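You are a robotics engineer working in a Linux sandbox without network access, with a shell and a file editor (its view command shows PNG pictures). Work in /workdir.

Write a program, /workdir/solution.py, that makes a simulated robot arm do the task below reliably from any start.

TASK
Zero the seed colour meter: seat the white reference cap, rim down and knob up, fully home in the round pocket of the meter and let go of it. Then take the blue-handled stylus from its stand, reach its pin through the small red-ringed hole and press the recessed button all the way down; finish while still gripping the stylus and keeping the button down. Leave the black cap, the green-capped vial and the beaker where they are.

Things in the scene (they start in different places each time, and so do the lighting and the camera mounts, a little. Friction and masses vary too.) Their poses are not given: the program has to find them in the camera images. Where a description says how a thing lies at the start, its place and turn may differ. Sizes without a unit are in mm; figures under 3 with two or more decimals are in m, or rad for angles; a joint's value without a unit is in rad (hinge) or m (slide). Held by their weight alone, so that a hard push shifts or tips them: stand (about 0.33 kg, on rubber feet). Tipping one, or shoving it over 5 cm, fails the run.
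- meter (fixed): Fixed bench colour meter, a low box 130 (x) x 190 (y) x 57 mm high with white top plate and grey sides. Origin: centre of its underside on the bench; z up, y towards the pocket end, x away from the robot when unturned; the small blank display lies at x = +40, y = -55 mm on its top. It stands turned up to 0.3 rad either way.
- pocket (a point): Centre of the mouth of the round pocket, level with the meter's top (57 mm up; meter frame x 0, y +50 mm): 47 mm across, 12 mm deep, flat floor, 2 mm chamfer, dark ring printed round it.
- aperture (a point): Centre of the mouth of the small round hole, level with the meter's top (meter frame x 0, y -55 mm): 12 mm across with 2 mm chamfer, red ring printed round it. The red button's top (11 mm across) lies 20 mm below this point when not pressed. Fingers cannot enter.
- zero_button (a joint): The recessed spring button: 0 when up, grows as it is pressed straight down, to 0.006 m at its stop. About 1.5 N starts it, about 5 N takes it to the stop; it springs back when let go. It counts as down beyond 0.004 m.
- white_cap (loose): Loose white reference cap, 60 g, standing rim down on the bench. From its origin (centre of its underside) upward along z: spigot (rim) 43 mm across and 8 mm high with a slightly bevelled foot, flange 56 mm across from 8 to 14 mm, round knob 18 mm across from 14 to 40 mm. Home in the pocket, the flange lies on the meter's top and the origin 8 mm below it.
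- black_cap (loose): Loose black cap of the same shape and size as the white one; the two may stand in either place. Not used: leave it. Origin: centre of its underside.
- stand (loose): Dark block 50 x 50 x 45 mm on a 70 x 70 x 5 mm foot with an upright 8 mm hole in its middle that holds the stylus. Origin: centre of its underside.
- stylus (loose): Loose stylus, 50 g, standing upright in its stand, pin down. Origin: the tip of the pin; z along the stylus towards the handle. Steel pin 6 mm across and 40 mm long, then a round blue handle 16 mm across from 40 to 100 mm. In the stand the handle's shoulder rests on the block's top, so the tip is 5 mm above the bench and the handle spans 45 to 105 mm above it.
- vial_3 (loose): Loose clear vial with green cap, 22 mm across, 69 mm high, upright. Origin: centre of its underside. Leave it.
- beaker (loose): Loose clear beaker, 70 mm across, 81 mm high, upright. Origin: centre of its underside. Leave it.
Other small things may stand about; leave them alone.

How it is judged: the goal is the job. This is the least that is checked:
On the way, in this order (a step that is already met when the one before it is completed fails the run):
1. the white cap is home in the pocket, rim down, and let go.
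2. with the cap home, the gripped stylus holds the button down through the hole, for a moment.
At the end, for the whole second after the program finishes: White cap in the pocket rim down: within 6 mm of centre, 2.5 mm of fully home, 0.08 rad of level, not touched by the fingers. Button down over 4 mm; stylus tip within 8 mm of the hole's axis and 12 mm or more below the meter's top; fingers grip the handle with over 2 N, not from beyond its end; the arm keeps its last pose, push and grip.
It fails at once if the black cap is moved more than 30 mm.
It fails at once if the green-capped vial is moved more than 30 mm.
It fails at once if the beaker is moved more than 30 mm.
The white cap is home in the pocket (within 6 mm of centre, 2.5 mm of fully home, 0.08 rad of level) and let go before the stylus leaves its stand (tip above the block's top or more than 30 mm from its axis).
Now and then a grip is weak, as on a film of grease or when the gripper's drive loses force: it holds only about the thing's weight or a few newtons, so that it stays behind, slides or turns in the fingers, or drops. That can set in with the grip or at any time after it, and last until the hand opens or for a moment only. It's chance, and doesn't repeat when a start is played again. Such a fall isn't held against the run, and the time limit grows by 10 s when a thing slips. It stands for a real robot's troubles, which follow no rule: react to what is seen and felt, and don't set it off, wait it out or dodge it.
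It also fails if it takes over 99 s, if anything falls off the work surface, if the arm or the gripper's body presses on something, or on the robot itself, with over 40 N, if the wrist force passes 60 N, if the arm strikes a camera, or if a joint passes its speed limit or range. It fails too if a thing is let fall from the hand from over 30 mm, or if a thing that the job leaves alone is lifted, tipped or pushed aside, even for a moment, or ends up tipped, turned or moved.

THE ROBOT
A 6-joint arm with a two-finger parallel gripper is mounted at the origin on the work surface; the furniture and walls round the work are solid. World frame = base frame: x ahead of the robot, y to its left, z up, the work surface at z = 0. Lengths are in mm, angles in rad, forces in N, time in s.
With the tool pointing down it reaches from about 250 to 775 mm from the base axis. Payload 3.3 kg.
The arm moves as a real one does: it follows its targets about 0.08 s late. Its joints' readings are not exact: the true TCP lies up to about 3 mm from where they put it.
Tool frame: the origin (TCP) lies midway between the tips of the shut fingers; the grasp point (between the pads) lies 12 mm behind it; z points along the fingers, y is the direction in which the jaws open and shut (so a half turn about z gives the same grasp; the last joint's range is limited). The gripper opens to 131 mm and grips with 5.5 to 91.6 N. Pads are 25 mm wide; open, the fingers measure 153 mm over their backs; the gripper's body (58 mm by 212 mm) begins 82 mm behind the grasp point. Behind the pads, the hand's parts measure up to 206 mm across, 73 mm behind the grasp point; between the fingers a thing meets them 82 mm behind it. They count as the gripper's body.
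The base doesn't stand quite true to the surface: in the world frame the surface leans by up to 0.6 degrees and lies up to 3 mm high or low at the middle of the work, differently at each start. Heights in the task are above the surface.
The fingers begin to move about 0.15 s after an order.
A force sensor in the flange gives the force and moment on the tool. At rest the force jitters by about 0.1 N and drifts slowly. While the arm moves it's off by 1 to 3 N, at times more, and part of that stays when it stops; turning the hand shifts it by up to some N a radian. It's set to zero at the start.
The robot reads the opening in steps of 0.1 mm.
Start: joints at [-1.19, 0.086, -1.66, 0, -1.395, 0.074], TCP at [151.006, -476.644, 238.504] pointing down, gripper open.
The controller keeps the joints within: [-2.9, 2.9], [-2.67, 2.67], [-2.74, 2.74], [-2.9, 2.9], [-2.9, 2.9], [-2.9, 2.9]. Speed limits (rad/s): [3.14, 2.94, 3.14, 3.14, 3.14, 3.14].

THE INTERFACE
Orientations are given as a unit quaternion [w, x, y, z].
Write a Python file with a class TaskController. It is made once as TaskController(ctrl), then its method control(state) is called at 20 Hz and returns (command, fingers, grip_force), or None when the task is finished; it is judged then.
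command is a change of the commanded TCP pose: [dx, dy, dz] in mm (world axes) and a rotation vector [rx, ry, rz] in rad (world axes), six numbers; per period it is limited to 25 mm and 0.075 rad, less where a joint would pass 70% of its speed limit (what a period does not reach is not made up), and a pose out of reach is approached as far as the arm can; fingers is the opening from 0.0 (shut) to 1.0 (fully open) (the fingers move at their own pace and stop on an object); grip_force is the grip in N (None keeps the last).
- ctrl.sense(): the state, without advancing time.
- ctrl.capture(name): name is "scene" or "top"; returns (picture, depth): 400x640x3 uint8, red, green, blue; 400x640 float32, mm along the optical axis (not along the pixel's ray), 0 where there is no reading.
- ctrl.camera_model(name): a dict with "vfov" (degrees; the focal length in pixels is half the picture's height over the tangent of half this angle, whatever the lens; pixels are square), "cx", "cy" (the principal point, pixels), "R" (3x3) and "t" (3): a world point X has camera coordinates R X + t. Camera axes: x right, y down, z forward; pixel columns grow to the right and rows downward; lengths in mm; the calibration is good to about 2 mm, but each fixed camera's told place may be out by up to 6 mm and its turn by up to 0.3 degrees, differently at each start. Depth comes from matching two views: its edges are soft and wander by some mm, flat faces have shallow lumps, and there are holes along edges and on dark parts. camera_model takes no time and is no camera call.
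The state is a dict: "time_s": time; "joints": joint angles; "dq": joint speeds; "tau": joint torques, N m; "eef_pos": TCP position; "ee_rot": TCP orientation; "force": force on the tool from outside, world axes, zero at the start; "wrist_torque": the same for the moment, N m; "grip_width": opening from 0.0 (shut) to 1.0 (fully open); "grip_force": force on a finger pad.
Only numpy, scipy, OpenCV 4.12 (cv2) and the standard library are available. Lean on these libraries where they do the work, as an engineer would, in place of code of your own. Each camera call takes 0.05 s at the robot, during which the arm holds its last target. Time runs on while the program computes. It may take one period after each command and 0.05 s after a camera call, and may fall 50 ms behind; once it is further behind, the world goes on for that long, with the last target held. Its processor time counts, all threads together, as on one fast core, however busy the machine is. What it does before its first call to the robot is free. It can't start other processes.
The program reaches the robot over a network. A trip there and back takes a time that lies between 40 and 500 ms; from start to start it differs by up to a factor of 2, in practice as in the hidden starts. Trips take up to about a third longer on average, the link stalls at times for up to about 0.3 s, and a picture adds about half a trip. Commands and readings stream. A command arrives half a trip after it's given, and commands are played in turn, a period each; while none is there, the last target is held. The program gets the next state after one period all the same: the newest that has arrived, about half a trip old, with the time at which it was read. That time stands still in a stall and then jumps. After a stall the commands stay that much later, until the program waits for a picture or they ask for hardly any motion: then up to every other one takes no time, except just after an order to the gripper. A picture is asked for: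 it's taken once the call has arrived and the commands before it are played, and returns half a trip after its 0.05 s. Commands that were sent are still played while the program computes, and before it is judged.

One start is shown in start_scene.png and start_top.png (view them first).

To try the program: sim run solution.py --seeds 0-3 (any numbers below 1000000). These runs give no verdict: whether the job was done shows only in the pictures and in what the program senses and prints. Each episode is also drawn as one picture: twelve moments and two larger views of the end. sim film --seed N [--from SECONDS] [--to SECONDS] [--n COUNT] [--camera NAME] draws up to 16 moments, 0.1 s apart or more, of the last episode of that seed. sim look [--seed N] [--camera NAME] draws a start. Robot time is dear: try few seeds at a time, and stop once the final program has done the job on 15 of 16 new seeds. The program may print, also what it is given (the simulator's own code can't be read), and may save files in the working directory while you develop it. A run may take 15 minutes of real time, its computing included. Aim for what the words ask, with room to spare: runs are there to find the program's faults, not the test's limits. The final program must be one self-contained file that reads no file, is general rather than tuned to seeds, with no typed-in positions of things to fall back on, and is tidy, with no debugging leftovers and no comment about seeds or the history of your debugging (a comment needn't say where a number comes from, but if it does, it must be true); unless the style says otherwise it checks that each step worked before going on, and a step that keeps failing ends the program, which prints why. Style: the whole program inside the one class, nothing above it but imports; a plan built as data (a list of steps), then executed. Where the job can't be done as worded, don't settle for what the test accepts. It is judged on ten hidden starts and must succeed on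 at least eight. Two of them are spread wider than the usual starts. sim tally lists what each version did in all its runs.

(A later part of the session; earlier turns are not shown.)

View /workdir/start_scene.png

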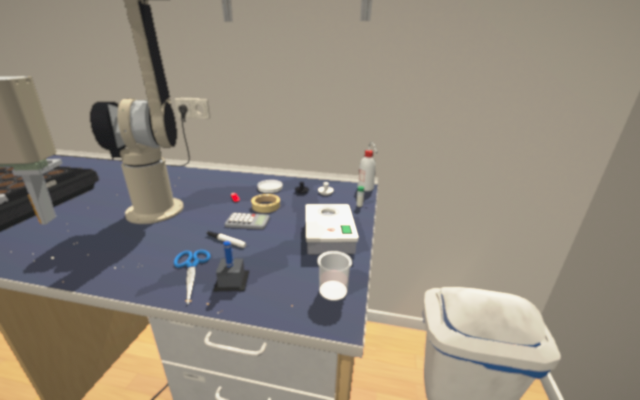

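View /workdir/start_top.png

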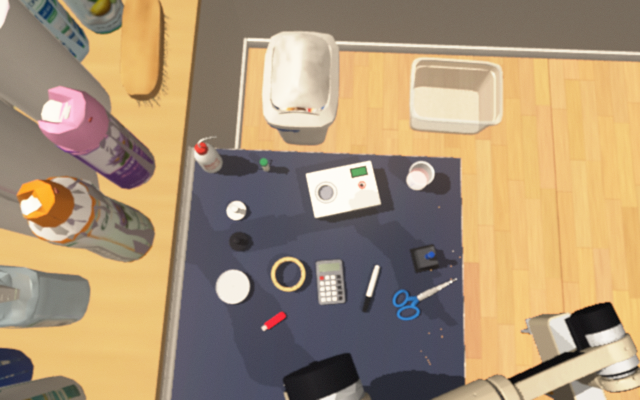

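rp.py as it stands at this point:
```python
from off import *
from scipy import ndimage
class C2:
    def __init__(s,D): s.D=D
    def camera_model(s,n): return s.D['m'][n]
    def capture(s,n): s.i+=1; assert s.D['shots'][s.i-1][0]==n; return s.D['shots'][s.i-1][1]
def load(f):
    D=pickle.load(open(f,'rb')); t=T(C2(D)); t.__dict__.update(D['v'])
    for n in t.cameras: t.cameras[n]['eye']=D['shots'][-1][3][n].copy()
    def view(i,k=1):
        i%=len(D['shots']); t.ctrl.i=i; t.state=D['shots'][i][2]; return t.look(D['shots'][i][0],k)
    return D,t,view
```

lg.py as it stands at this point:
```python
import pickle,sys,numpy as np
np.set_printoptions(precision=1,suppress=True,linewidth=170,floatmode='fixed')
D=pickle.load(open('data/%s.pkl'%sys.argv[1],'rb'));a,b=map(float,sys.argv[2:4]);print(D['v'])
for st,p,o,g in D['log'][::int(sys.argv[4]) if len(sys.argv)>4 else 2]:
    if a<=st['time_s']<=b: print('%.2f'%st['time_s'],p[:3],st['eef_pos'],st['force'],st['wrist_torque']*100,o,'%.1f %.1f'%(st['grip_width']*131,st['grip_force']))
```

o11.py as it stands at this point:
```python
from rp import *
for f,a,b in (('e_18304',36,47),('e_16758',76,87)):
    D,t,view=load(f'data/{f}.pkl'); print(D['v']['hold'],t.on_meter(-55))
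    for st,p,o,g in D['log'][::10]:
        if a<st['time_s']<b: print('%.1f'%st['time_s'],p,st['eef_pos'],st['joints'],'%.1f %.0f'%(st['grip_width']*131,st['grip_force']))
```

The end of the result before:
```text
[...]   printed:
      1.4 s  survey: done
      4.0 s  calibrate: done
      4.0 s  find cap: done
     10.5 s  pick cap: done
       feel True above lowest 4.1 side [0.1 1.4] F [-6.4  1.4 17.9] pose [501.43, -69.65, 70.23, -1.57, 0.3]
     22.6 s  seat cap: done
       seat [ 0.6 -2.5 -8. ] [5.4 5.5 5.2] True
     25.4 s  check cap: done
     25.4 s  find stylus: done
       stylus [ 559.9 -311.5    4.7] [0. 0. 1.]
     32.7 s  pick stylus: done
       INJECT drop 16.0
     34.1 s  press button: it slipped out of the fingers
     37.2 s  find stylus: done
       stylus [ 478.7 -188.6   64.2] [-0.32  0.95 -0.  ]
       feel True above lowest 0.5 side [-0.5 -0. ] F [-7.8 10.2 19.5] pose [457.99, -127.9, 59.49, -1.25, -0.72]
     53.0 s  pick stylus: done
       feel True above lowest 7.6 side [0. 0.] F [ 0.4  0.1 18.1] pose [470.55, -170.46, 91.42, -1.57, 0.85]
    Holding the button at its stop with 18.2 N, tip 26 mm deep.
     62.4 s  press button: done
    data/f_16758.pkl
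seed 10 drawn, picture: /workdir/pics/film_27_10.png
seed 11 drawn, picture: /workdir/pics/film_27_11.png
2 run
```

```bash
cd /workdir; cat > o14.py <<'E'
from rp import *
for f in ('f_18304','f_16758'):
    D,t,view=load(f'data/{f}.pkl')
    for st,p,o,g in D['log']:
        if abs(st['dq']).max()>1.7: print('%.1f'%st['time_s'],p,st['eef_pos'],st['dq'])
E
python3 o14.py; python3 lg.py f_16758 14 23 8|cut -c1-120; sed -n 1,400p solution.py; awk 'length>100{print FILENAME": "FNR}' solution.py
```

```text
6.1 [472.55 156.32 162.47  -1.39   0.  ] [515.1   79.13 155.79] [ 0.45 -0.21 -0.19  0.    0.    1.73]
6.1 [468.55 163.89 163.11  -1.43   0.  ] [510.59  88.15 156.7 ] [ 0.46 -0.2  -0.18  0.   -0.    1.76]
6.2 [465.06 170.49 163.67  -1.47   0.  ] [504.32 100.88 157.91] [ 0.47 -0.18 -0.17  0.    0.    1.77]
6.2 [462.13 176.03 164.14  -1.51   0.  ] [498.98 111.74 158.88] [ 0.47 -0.17 -0.15  0.   -0.    1.74]
38.1 [ 353.92 -239.35  200.13   -1.42   -0.37] [ 256.64 -352.61  218.64] [ 1.35 -0.55 -0.67 -0.57  0.36  1.77]
38.1 [ 368.85 -221.91  197.34   -1.43   -0.4 ] [ 272.18 -334.07  215.9 ] [ 1.48 -0.45 -0.61 -0.68  0.31  1.96]
38.2 [ 383.64 -204.62  194.58   -1.45   -0.42] [ 285.99 -317.64  213.5 ] [ 1.58 -0.33 -0.54 -0.76  0.25  2.1 ]
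38.2 [ 398.22 -187.59  191.85   -1.46   -0.45] [ 297.75 -303.69  211.47] [ 1.63 -0.22 -0.46 -0.81  0.19  2.16]
38.3 [ 412.5  -170.91  189.18   -1.47   -0.48] [ 307.21 -292.47  209.82] [ 1.64 -0.11 -0.39 -0.83  0.14  2.18]
38.3 [ 426.39 -154.69  186.59   -1.48   -0.5 ] [ 330.94 -264.51  206.18] [ 1.62  0.11 -0.21 -0.84  0.01  2.2 ]
38.4 [ 439.81 -139.01  184.08   -1.49   -0.53] [ 340.74 -253.36  205.14] [ 1.61  0.22 -0.12 -0.84 -0.    2.2 ]
38.4 [ 452.68 -123.98  181.67   -1.5    -0.55] [ 362.15 -230.73  202.73] [ 1.56  0.47  0.01 -0.81 -0.04  2.15]
38.5 [ 464.93 -109.67  179.39   -1.51   -0.57] [ 374.16 -216.03  199.63] [ 1.5   0.62  0.08 -0.76 -0.18  2.06]
38.5 [476.48 -96.18 177.23  -1.52  -0.59] [ 387.38 -198.44  195.45] [ 1.39  0.76  0.23 -0.67 -0.25  1.92]
38.6 [487.27 -83.58 175.21  -1.53  -0.61] [ 400.96 -181.34  191.84] [ 1.27  0.87  0.37 -0.59 -0.29  1.76]
5.8 [420.06 235.47 160.84  -1.24   0.22] [450.16  91.54 156.58] [ 0.73 -0.04  0.    0.38 -0.    1.71]
5.8 [416.61 255.15 161.45  -1.28   0.23] [444.3  117.82 157.33] [ 0.73 -0.03  0.    0.38  0.    1.71]
5.9 [413.34 273.74 162.02  -1.33   0.24] [439.27 140.22 157.87] [ 0.72 -0.02  0.    0.37  0.14  1.71]
40.1 [ 365.16 -233.65  187.17   -1.25   -0.5 ] [ 262.78 -350.18  212.26] [ 1.42 -0.63 -0.81 -0.74  0.51  1.73]
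40.1 [ 377.59 -219.56  184.22   -1.25   -0.53] [ 271.61 -340.06  210.32] [ 1.49 -0.57 -0.78 -0.82  0.48  1.84]
40.1 [ 389.44 -206.14  181.41   -1.25   -0.56] [ 282.77 -327.23  207.84] [ 1.57 -0.48 -0.73 -0.92  0.43  1.97]
40.2 [ 400.6  -193.49  178.75   -1.25   -0.59] [ 294.06 -314.27  205.3 ] [ 1.63 -0.38 -0.67 -1.01  0.36  2.09]
40.2 [ 410.99 -181.71  176.29   -1.25   -0.61] [ 312.22 -293.47  201.22] [ 1.66 -0.18 -0.55 -1.1   0.25  2.18]
40.3 [ 420.52 -170.91  174.02   -1.25   -0.64] [ 327.95 -275.53  197.65] [ 1.63  0.01 -0.43 -1.12  0.15  2.2 ]
40.4 [ 429.13 -161.16  171.98   -1.25   -0.66] [ 343.64 -257.89  194.89] [ 1.58  0.15 -0.31 -1.12  0.06  2.17]
40.4 [ 436.73 -152.54  170.17   -1.25   -0.67] [ 354.84 -245.48  193.14] [ 1.52  0.28 -0.23 -1.09  0.    2.11]
40.5 [ 443.27 -145.13  168.62   -1.25   -0.69] [ 368.45 -230.81  190.75] [ 1.41  0.44 -0.12 -1.02  0.    1.99]
40.5 [ 448.69 -138.99  167.33   -1.25   -0.7 ] [ 382.31 -216.3   187.96] [ 1.28  0.56 -0.03 -0.93 -0.04  1.84]
{'meter': array([ 487.4, -119.1,   55.9]), 'meter_axes': array([[ 1.0, -0.3,  0.0],
       [ 0.3,  1.0, -0.0]]), 'bench': array([-0.0, -0.0, -1.3]), 'cap': array([502.0, -73.6,  47.7]), 'tip': array([ 478
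14.08 [501.4 -71.1  95.4] [501.1 -71.4  95.1] [-0.4 -0.7 -1.0] [-41.9  -0.2  -1.0] 0.0 17.1 30.0
14.48 [501.4 -71.1  93.6] [501.1 -71.3  95.0] [-0.5 -0.8 -0.7] [-42.4  -0.6  -1.2] 0.0 17.1 30.0
14.89 [501.4 -71.1  92.2] [501.6 -71.4  94.1] [-0.3 -0.6 -0.4] [-43.1  -0.1   0.2] 0.0 17.1 30.0
15.28 [501.4 -71.1  91.9] [501.8 -71.5  93.8] [-0.3 -0.7 -0.3] [-42.3  -0.4  -1.8] 0.0 17.1 30.0
15.68 [501.4 -71.1  90.1] [501.5 -71.4  92.0] [ 0.2 -0.5 -0.6] [-41.5  -0.6  -0.6] 0.0 17.1 30.0
16.08 [501.4 -71.1  88.2] [501.4 -71.4  90.0] [-0.4 -0.5 -0.5] [-41.0  -0.4  -0.2] 0.0 17.1 30.0
16.48 [501.4 -71.1  86.3] [501.4 -71.4  88.1] [-0.6 -0.8 -0.8] [-41.1   1.0   0.9] 0.0 17.1 30.0
16.88 [501.4 -71.1  84.4] [501.4 -71.3  86.3] [-0.2 -0.3 -0.8] [-41.8   0.1  -0.6] 0.0 17.1 30.0
17.29 [501.4 -71.1  82.4] [501.4 -71.3  84.3] [-0.6 -1.1 -0.7] [-41.0   1.1  -1.1] 0.0 17.1 30.0
17.68 [501.4 -71.1  80.6] [501.4 -71.3  82.5] [ 0.2 -1.0 -1.0] [-40.8   1.0  -0.5] 0.0 17.1 30.0
18.07 [501.4 -71.1  78.7] [501.4 -71.3  80.6] [-0.3 -0.8 -0.8] [-41.4   0.2  -1.0] 0.0 17.1 30.0
18.48 [501.4 -71.1  76.9] [501.4 -71.3  78.8] [-0.5 -0.4 -0.6] [-31.8   2.6   0.4] 0.0 17.1 30.0
18.89 [501.5 -70.5  75.7] [501.4 -70.9  77.6] [-0.9  2.3  2.7] [43.1 19.9  4.1] 0.0 17.1 30.0
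19.29 [501.5 -70.5  73.7] [501.4 -71.1  75.6] [-1.4  2.8  0.2] [40.7 26.9  7.7] 0.0 17.1 30.0
19.68 [501.5 -70.6  72.0] [501.4 -71.2  73.9] [-1.6  3.6  0.6] [61.8 30.4  7.7] 0.0 17.1 30.0
20.08 [501.6 -70.4  70.2] [501.5 -70.8  72.1] [-2.7  3.7  2.3] [86.7 43.9 11.7] 0.0 17.1 30.0
20.48 [501.4 -69.7  70.2] [501.6 -70.2  71.5] [-5.5  2.8 12.5] [123.7 107.2  31.1] 0.0 17.1 30.0
20.88 [501.4 -69.7  73.0] [501.7 -70.1  71.5] [-6.7  0.9 17.2] [111.4 126.8  35.9] 0.0 17.1 30.0
21.29 [501.4 -69.7  73.3] [501.7 -70.1  71.5] [-6.2  1.2 16.7] [115.9 116.4  36.7] 0.0 17.1 30.0
21.67 [501.4 -69.7  74.3] [501.7 -70.1  71.5] [-6.4  1.5 16.9] [116.4 116.5  35.6] 0.0 17.1 30.0
22.06 [501.4 -69.7  75.3] [501.7 -70.1  71.6] [-4.1  2.3  7.4] [72.8 71.8 22.5] 0.0 17.1 30.0
22.48 [501.4 -69.7  75.4] [501.2 -69.9  73.6] [-0.2 -0.6 -1.3] [-41.8   0.5   0.2] 46.0 17.1 30.0
22.88 [501.4 -69.7 106.3] [500.7 -69.6  75.1] [-0.1 -0.9 -0.5] [-37.1  -0.2  -0.4] 46.0 45.9 0.0
import itertools
from collections import deque

import cv2
import numpy as np
from scipy import ndimage
from scipy.optimize import least_squares
from scipy.spatial.transform import Rotation


class TaskController:
    """Seats the white cap in the meter, then holds the zero button down with the stylus.

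    Units are mm, rad, N and s. A pose is [x, y, z, yaw, lean]: the tool points down, is leant
    about its jaw axis and then turned about the vertical. Every step is a generator that yields
    one command per period and raises RuntimeError when its check fails.
    """

    PERIOD = 0.05
    UP = np.array([0.0, 0.0, 1.0])

    # The things
    METER_HALF, METER_TOP, PLATE_OVERHANG = np.array([65.0, 95.0]), 57.0, 4.0
    POCKET_Y, HOLE_Y, BUTTON_TOP, BUTTON_STOP = 50.0, -55.0, 20.0, 26.0
    DISPLAY = (40.0, -55.0)
    SPIGOT, FLANGE_TOP, FLANGE_RADIUS, KNOB_TOP, KNOB_WIDTH = 8.0, 14.0, 28.0, 40.0, 18.0
    PIN, HANDLE, HANDLE_WIDTH, TIP_IN_STAND = 40.0, 60.0, 16.0, 5.0
    BLUE_START = 47.0                       # from the tip to the plain blue above the grey band

    # The robot
    STROKE, PAD_WIDTH, PAD_LENGTH, PAD_THICKNESS, FINGER_THICKNESS = 131.0, 25.0, 50.0, 3.0, 11.0
    SHOULDER, UPPER_ARM, FOREARM, WRIST_TO_TCP, SENSOR_TO_TCP = 279.0, 392.0, 472.0, 348.0, 265.0

    # Handling
    CAP_GRIP, STYLUS_GRIP = 20.0, 64.0      # from the thing's origin to the TCP
    WIDE, NARROW = 46.0, 30.0               # openings for approaching a thing
    TRAVEL_HEIGHT, CARRY_GAP, MARGIN = 165.0, 20.0, 20.0
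    FIRM_PUSH = 8.0
    BEST_YAW = -np.pi / 2                   # the side camera looks between the fingers

    def __init__(self, ctrl):
        self.ctrl = ctrl
        self.cameras = {name: self.make_camera(name) for name in ("top", "scene")}
        self.history = deque(maxlen=40)
        self.state = self.pose = self.aside = self.free_force = None
        self.opening, self.grip_force = self.STROKE, None
        self.held_width = self.hold = None  # hold: from the held thing's origin to the TCP
        self.reference = self.top = self.side = self.obstacles = None
        self.bench = self.meter = self.meter_axes = self.cap = self.tip = self.stylus_axis = None
        self.view_is_fresh = self.cap_is_home = self.felt_home = False
        # After a fault the plan goes on from the step named in "retry".
        self.plan = [
            dict(name="survey", run=self.survey, retry="survey", tries=3),
            dict(name="calibrate", run=self.calibrate, retry="calibrate", tries=3),
            dict(name="find cap", run=self.find_cap, retry="find cap", tries=3),
            dict(name="pick cap", run=self.pick_cap, retry="find cap", tries=4,
                 skip=lambda: self.cap_is_home),
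            dict(name="seat cap", run=self.seat_cap, retry="find cap", tries=3,
                 skip=lambda: self.cap_is_home),
            dict(name="check cap", run=self.check_cap, retry="pick cap", tries=3),
            dict(name="find stylus", run=self.find_stylus, retry="find stylus", tries=4),
            dict(name="pick stylus", run=self.pick_stylus, retry="find stylus", tries=4),
            dict(name="press button", run=self.press_button, retry="find stylus", tries=3),
        ]
        self.commands = self.execute()

    def control(self, state):
        self.state = state
        if not self.history or state["time_s"] > self.history[-1]["time_s"]:
            self.history.append(state)
        command = next(self.commands, None)
        if command is None:
            return None
        return command, self.opening / self.STROKE, self.grip_force

    def execute(self):
        self.pose = self.aside = self.measured_pose()
        names = [step["name"] for step in self.plan]
        index = 0
        while index < len(self.plan):
            step = self.plan[index]
            if "skip" in step and step["skip"]():
                index += 1
                continue
            try:
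                yield from step["run"]()
                print(f"{self.state['time_s']:5.1f} s  {step['name']}: done")
                index += 1
            except RuntimeError as fault:
                print(f"{self.state['time_s']:5.1f} s  {step['name']}: {fault}")
                step["tries"] -= 1
                if step["tries"] == 0:
                    print(f"Giving up: '{step['name']}' keeps failing ({fault}).")
                    return
                self.view_is_fresh = False
                index = names.index(step["retry"])

    # ------------------------------------------------------------------ steps

    def survey(self):
        """Find the bench and the meter while the arm is still out of the way."""
        self.top, self.side = self.look("top", 3), self.look("scene", 2)
        self.view_is_fresh = True
        self.bench = self.fit_bench(self.top)
        self.meter, self.meter_axes = self.locate_meter(self.top)
        self.map_obstacles()
        yield from self.pause(self.PERIOD)

    def calibrate(self):
        """Shift the side camera to agree with the hand, and the top one to agree with that."""
        spot = self.meter + 75 * self.UP
        sight = self.cameras["scene"]["eye"] - spot
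        yaw = np.arctan2(sight[1], sight[0]) + np.pi / 2 - 0.65
        self.opening = 80.0
        yield from self.move(np.r_[spot[:2], self.TRAVEL_HEIGHT - 15, yaw, 0.0])
        yield from self.settle()
        self.cameras["scene"]["eye"] -= self.pad_error(self.look("scene", 2))
        shift = self.locate_meter_from_side() - self.meter
        if np.linalg.norm(shift) > 25:
            raise RuntimeError("the cameras disagree about the meter")
        self.cameras["top"]["eye"] += shift
        self.meter = self.meter + shift
        self.bench[2] += shift[2] - self.bench[:2] @ shift[:2]
        self.map_obstacles()

    def find_cap(self):
        yield from self.refresh_view()
        self.cap = self.locate_cap_on_meter()
        self.cap_is_home = self.cap is not None and self.looks_seated()
        if self.cap is None:
            self.cap = self.locate_cap_on_bench()

    def pick_cap(self):
        if self.cap is None:
            raise RuntimeError("the white cap has not been found")
        grip = self.cap + self.CAP_GRIP * self.UP
        pocket = self.on_meter(self.POCKET_Y)
        points = self.obstacles_near(grip, pocket, self.cap, self.cap + self.KNOB_TOP * self.UP, 34)
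        floor = self.highest_between(points, grip, pocket, 42) + self.CARRY_GAP
        path = np.linspace(*(np.r_[end[:2], floor + self.CAP_GRIP] for end in (grip, pocket)), 4)
        options = self.options([grip, *path], 0.1 * np.arange(-6, 7))
        _, turn = self.roomiest(options, points, self.WIDE)
        self.hold = (self.CAP_GRIP + self.pad_dip(turn[1])) * self.UP
        yield from self.approach(np.r_[self.cap + self.hold, turn], self.WIDE)
        yield from self.close_on(self.KNOB_WIDTH, 30.0)
        yield from self.trial_lift(8)
        yield from self.move_to_height(floor + self.hold[2], speed=90)

    def seat_cap(self):
        mouth = self.on_meter(self.POCKET_Y) + self.hold
        yield from self.move(np.r_[mouth[:2], self.pose[2:]], speed=180)
        yield from self.move_to_height(mouth[2] + 16, speed=60)
        for hops_left in (2, 1, 0):
            yield from self.settle()
            firm = yield from self.feel_down(mouth[2] - self.SPIGOT - 4)
            depth = mouth[2] - self.state["eef_pos"][2]
            self.felt_home = firm and abs(depth - self.SPIGOT) < 1.6
            if not (firm and hops_left and abs(depth) < 4):
                break
            # It stands on the rim: step away from the side that carries the load.
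            contact = yield from self.lift_off(5)
            step = -4 * contact / max(np.linalg.norm(contact), 10)
            yield from self.move(self.pose + np.r_[step, 0, 0, 0])
        yield from self.release()

    def check_cap(self):
        yield from self.find_cap()
        if not self.cap_is_home:
            raise RuntimeError("the white cap is not home in the pocket")
        self.reference = self.top

    def find_stylus(self):
        yield from self.refresh_view()
        self.tip, self.stylus_axis = self.locate_stylus()
        for _ in range(15):
            before, self.top = self.tip, self.look("top", 2)
            self.tip, self.stylus_axis = self.locate_stylus()
            if np.linalg.norm((self.tip - before)[:2]) < 2:
                return
        raise RuntimeError("the stylus does not come to rest")

    def pick_stylus(self):
        if self.stylus_axis[2] > 0.997:
            yield from self.pick_upright_stylus()
        else:
            yield from self.pick_tilted_stylus(lying=self.stylus_axis[2] < 0.85)

    def press_button(self):
        """Put the pin through the hole, searching if it lands beside it, and push to the stop."""
        hole = self.on_meter(self.HOLE_Y)
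        angles = self.pose[3] + np.pi / 3 * np.array([0, 3, 1, 4, 2, 5])
        offsets = deque([np.zeros(2), *(6.0 * np.c_[np.cos(angles), np.sin(angles)])])
        for _ in range(len(offsets)):
            yield from self.move(np.r_[(hole + self.hold)[:2] + offsets[0], self.pose[2:]], 180)
            yield from self.settle()
            self.allow_for_slide()
            yield from self.move_to_height(hole[2] + self.hold[2] + 7, speed=60)
            yield from self.settle()
            firm = yield from self.feel_down(hole[2] + self.hold[2] - self.BUTTON_STOP - 8)
            self.allow_for_slide()
            depth = hole[2] + self.hold[2] - self.state["eef_pos"][2]
            if depth > self.BUTTON_TOP / 2:
                break
            if not firm or not (yield from self.straighten()):
                offsets.popleft()
            yield from self.move_to_height(max(hole[2] + self.hold[2], self.pose[2]) + 7, speed=60)
        else:
            raise RuntimeError("the pin does not find the hole")
        if self.hold[2] > self.PIN + self.HANDLE - 18:
            raise RuntimeError("the grip has slid to the end of the handle")
        yield from self.pause(0.5)
        push = (self.recent("force", 0.3) - self.free_force)[:, 2]
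        if not firm or push.min() < self.FIRM_PUSH - 1 or self.state["grip_force"] < 5:
            raise RuntimeError("the stylus gives way before the button is at its stop")
        if depth < self.BUTTON_TOP - 2:
            raise RuntimeError("the pin has jammed above the button")
        print(f"Holding the button at its stop with {push.mean():.1f} N, tip {depth:.0f} mm deep.")

    # ------------------------------------------------------------------ handling

    def stylus_surroundings(self, radius):
        """The hole, about where the TCP is while pressing, and the obstacles on the way there."""
        hole = self.on_meter(self.HOLE_Y)
        end = self.tip + (self.PIN + self.HANDLE) * self.stylus_axis
        pressed = hole + (self.STYLUS_GRIP - self.BUTTON_STOP) * self.UP
        return hole, pressed, self.obstacles_near(self.tip, hole, self.tip, end, radius)

    def pick_upright_stylus(self):
        hole, pressed, points = self.stylus_surroundings(40)
        self.hold = self.STYLUS_GRIP * self.UP
        grip = self.tip + self.STYLUS_GRIP * self.stylus_axis
        _, turn = self.roomiest(self.options([grip, pressed], [0.0]), points, self.WIDE)
        yield from self.approach(np.r_[grip, turn], self.WIDE)
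        yield from self.close_on(self.HANDLE_WIDTH, 40.0)
        yield from self.trial_lift(20)
        floor = self.highest_between(points, grip, hole, 22) + self.CARRY_GAP
        yield from self.move_to_height(floor + self.STYLUS_GRIP, speed=70)

    def pick_tilted_stylus(self, lying):
        """Grip a leaning or fallen stylus across its tilt, and lean the hand to set it upright."""
        hole, _, points = self.stylus_surroundings(15 if lying else 40)
        axis, opening = self.stylus_axis, self.NARROW if lying else self.WIDE
        heading, tilt = np.arctan2(axis[1], axis[0]), np.arccos(axis[2])
        leans = tilt - np.arange(0.85, 1.5, 0.1) if lying else (tilt, 0.0)
        half_turns = sorted((-1, 0, 1), key=lambda k: abs(heading + k * np.pi + 0.4))
        options = [([self.tip + (self.STYLUS_GRIP + shift) * axis],
                    (heading + k * np.pi, lean * (-1.0) ** k))
                   for lean, shift, k in itertools.product(leans, (0, 10, -12), half_turns)]
        (grip,), turn = self.roomiest(options, points, opening)
        pressed = hole + ((grip - self.tip) @ axis - self.BUTTON_STOP) * self.UP
        lean = turn[1] - tilt * np.cos(turn[0] - heading)
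        _, final = self.roomiest(self.options([pressed], [lean]), points, self.HANDLE_WIDTH)
        if lying:
            touch = grip + (self.pad_dip(turn[1]) - self.HANDLE_WIDTH / 2) * self.UP
            yield from self.approach(np.r_[touch + 10 * self.UP, turn], opening)
            yield from self.feel_down(touch[2] - 4, push=3.0)
            yield from self.unload()
        else:
            yield from self.approach(np.r_[grip, turn], opening)
        yield from self.close_on(self.HANDLE_WIDTH, 70.0 if lying else 40.0)
        righting = self.orientation(final) * self.orientation(turn).inv()
        self.hold = righting.apply(self.state["eef_pos"] - self.tip)
        floor = self.highest_between(points, grip, hole, 110 if lying else 40) + self.CARRY_GAP
        if lying:
            yield from self.move_to_height(floor + self.hold[2])
            yield from self.move(np.r_[self.pose[:3], final[0], 0.0])
        else:
            yield from self.move(self.pose + np.r_[30 * axis, 0, 0], speed=60)
            yield from self.move_to_height(floor + self.hold[2])
        yield from self.move(np.r_[(hole + self.hold)[:2], self.pose[2], final])

    def pad_dip(self, lean):
        """How far a leaning pad's corner reaches below the TCP."""
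        return self.PAD_WIDTH / 2 * abs(np.sin(lean))

    def approach(self, pose, opening):
        self.opening, self.view_is_fresh = opening, False
        yield from self.travel(np.r_[pose[:2], self.TRAVEL_HEIGHT, pose[3:]])
        yield from self.move(pose, speed=110)
        yield from self.settle()

    def close_on(self, width, force):
        """Shut the fingers, gently over the last stretch, and check what they hold."""
        self.grip_force = force
        for self.opening in np.linspace(min(self.opening, width + 16), width - 4, 10):
            yield from self.pause(self.PERIOD)
        self.opening = 0.0
        yield from self.pause(0.3)
        yield from self.wait_for(lambda: self.state["grip_force"] > 0.7 * force, 1.5)
        if abs(self.width() - width) > 4:
            raise RuntimeError(f"the fingers closed to {self.width():.1f} mm, not {width:.0f} mm")
        if self.state["grip_force"] < 0.3 * force:
            raise RuntimeError(f"the grip reaches only {self.state['grip_force']:.1f} N")
        self.held_width = width

    def trial_lift(self, rise):
        """Lift a little, and set the thing back down if the grip has lost its force."""
        yield from self.move_to_height(self.pose[2] + rise, speed=50)
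        yield from self.pause(0.4)
        if self.state["grip_force"] < 0.5 * self.grip_force:
            yield from self.move_to_height(self.pose[2] - rise + 2, speed=50)
            raise RuntimeError(f"the grip has fallen to {self.state['grip_force']:.1f} N")

    def unload(self):
        """Rise just enough to stop pressing down; fingers that move while pressing can wedge."""
        start = self.state["eef_pos"][2]
        yield from self.move_to_height(max(self.pose[2], start + 1.5))
        yield from self.pause(0.3)
        for _ in range(20):
            if self.state["eef_pos"][2] > start + 0.3:
                break
            yield from self.command(self.pose + [0, 0, 0.12, 0, 0])

    def release(self):
        self.held_width = None
        if self.opening < self.WIDE:
            yield from self.unload()
            self.opening = self.WIDE
            yield from self.wait_for(lambda: self.width() > self.NARROW, 2.0)

    def refresh_view(self):
        """Take new pictures with the empty hand aside, if anything may have moved."""
        if not self.view_is_fresh:
            yield from self.release()
            yield from self.travel(self.aside)
            yield from self.pause(0.2)
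            self.top, self.side = self.look("top", 2), self.look("scene", 2)
            self.map_obstacles()
            self.view_is_fresh = True

    def feel_down(self, lowest, push=FIRM_PUSH):
        """Go down, giving way sideways; tell whether something firm was met above the limit.

        The target never leads the arm by much, which bounds the force however late readings are.
        """
        self.free_force = self.recent("force", 0.2).mean(0)
        sag = np.clip(self.state["eef_pos"] - self.pose[:3], -0.4, 0.4)
        firm = 0
        for _ in range(round(16 / self.PERIOD)):
            force = self.state["force"] - self.free_force
            at = self.state["eef_pos"] - sag
            sinking = np.ptp(self.recent("eef_pos", 0.3)[:, 2]) > 0.15
            sideways = np.linalg.norm(force[:2]) > 1.5 + 0.3 * abs(force[2])
            firm = firm + 1 if force[2] > push and not sinking else 0
            if firm >= (20 if sideways else 4):
                return True
            if at[2] < lowest:
                break
            goal = self.pose.copy()
            goal[2] = max(goal[2] - 0.3, at[2] - 2.2)
            if force[2] > 1.6 * push:
                goal[2] = max(self.pose[2], at[2] - 1.6)
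            if sideways:
                goal[:2] += np.clip(0.3 * (at[:2] + 0.08 * force[:2] - goal[:2]), -0.2, 0.2)
            yield from self.command(goal)
        return False

    def lift_off(self, rise):
        """Rise from a push; the load's moment tells where it bore, from the held thing's origin."""
        def load():
            yield from self.pause(0.4)
            return np.array([self.recent(key, 0.4).mean(0) for key in ("force", "wrist_torque")])

        pressing = yield from load()
        yield from self.move_to_height(self.pose[2] + rise, speed=60)
        yield from self.settle()
        force, moment = pressing - (yield from load())
        lever = self.orientation(self.pose[3:]).apply(self.SENSOR_TO_TCP * self.UP) - self.hold
        moment = 1000 * moment - np.cross(lever, force)
        return np.cross(self.UP, moment)[:2] / max(force[2], self.FIRM_PUSH)

    def straighten(self):
        """Lift the pin off the meter; if it has turned in the fingers, lean the hand to right it."""
        contact = yield from self.lift_off(8)
        tool = self.orientation(self.pose[3:])
        astray = contact @ [np.cos(self.pose[3]), np.sin(self.pose[3])]
        if abs(astray) < 6:
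            return False
        pivot = (self.PIN + self.HANDLE - self.hold[2]) / 2 * self.UP
        angle = np.arcsin(np.clip(astray / (self.hold + pivot)[2], -0.5, 0.5))
        goal = self.pose + [0, 0, 10, 0, angle]
        self.hold = self.hold + pivot - (self.orientation(goal[3:]) * tool.inv()).apply(pivot)
        yield from self.move(goal)
        return True

    def allow_for_slide(self):
        """See where the held handle ends, and correct the hold if it has clearly slid."""
        if abs(self.pose[4]) > 0.5:
            return      # fingers that come from the side hide the handle's end
        view = self.look("scene", 1)
        tip = self.state["eef_pos"] - self.hold
        sight = tip + self.PIN * self.UP - view["camera"]["eye"]
        across = np.cross(sight, self.UP) / np.hypot(*sight[:2])
        rise = np.arange(0.0, 110.0)
        strip = tip + rise[:, None, None] * self.UP + np.arange(-4, 5)[:, None] * across
        colour = self.sample(view, view["colour"], strip)
        blue = ndimage.uniform_filter1d(colour[..., 2] - colour[..., 0], 3, axis=1).max(1)
        handle = ndimage.binary_opening(blue > 0.65 * np.percentile(blue, 80), np.ones(12))
        if blue.max() > 35 and 25 < handle.sum() < 75:
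            slide = self.BLUE_START - rise[handle][0]
solution.py: 373
solution.py: 500
solution.py: 726
solution.py: 731
solution.py: 764
solution.py: 788
solution.py: 792
```

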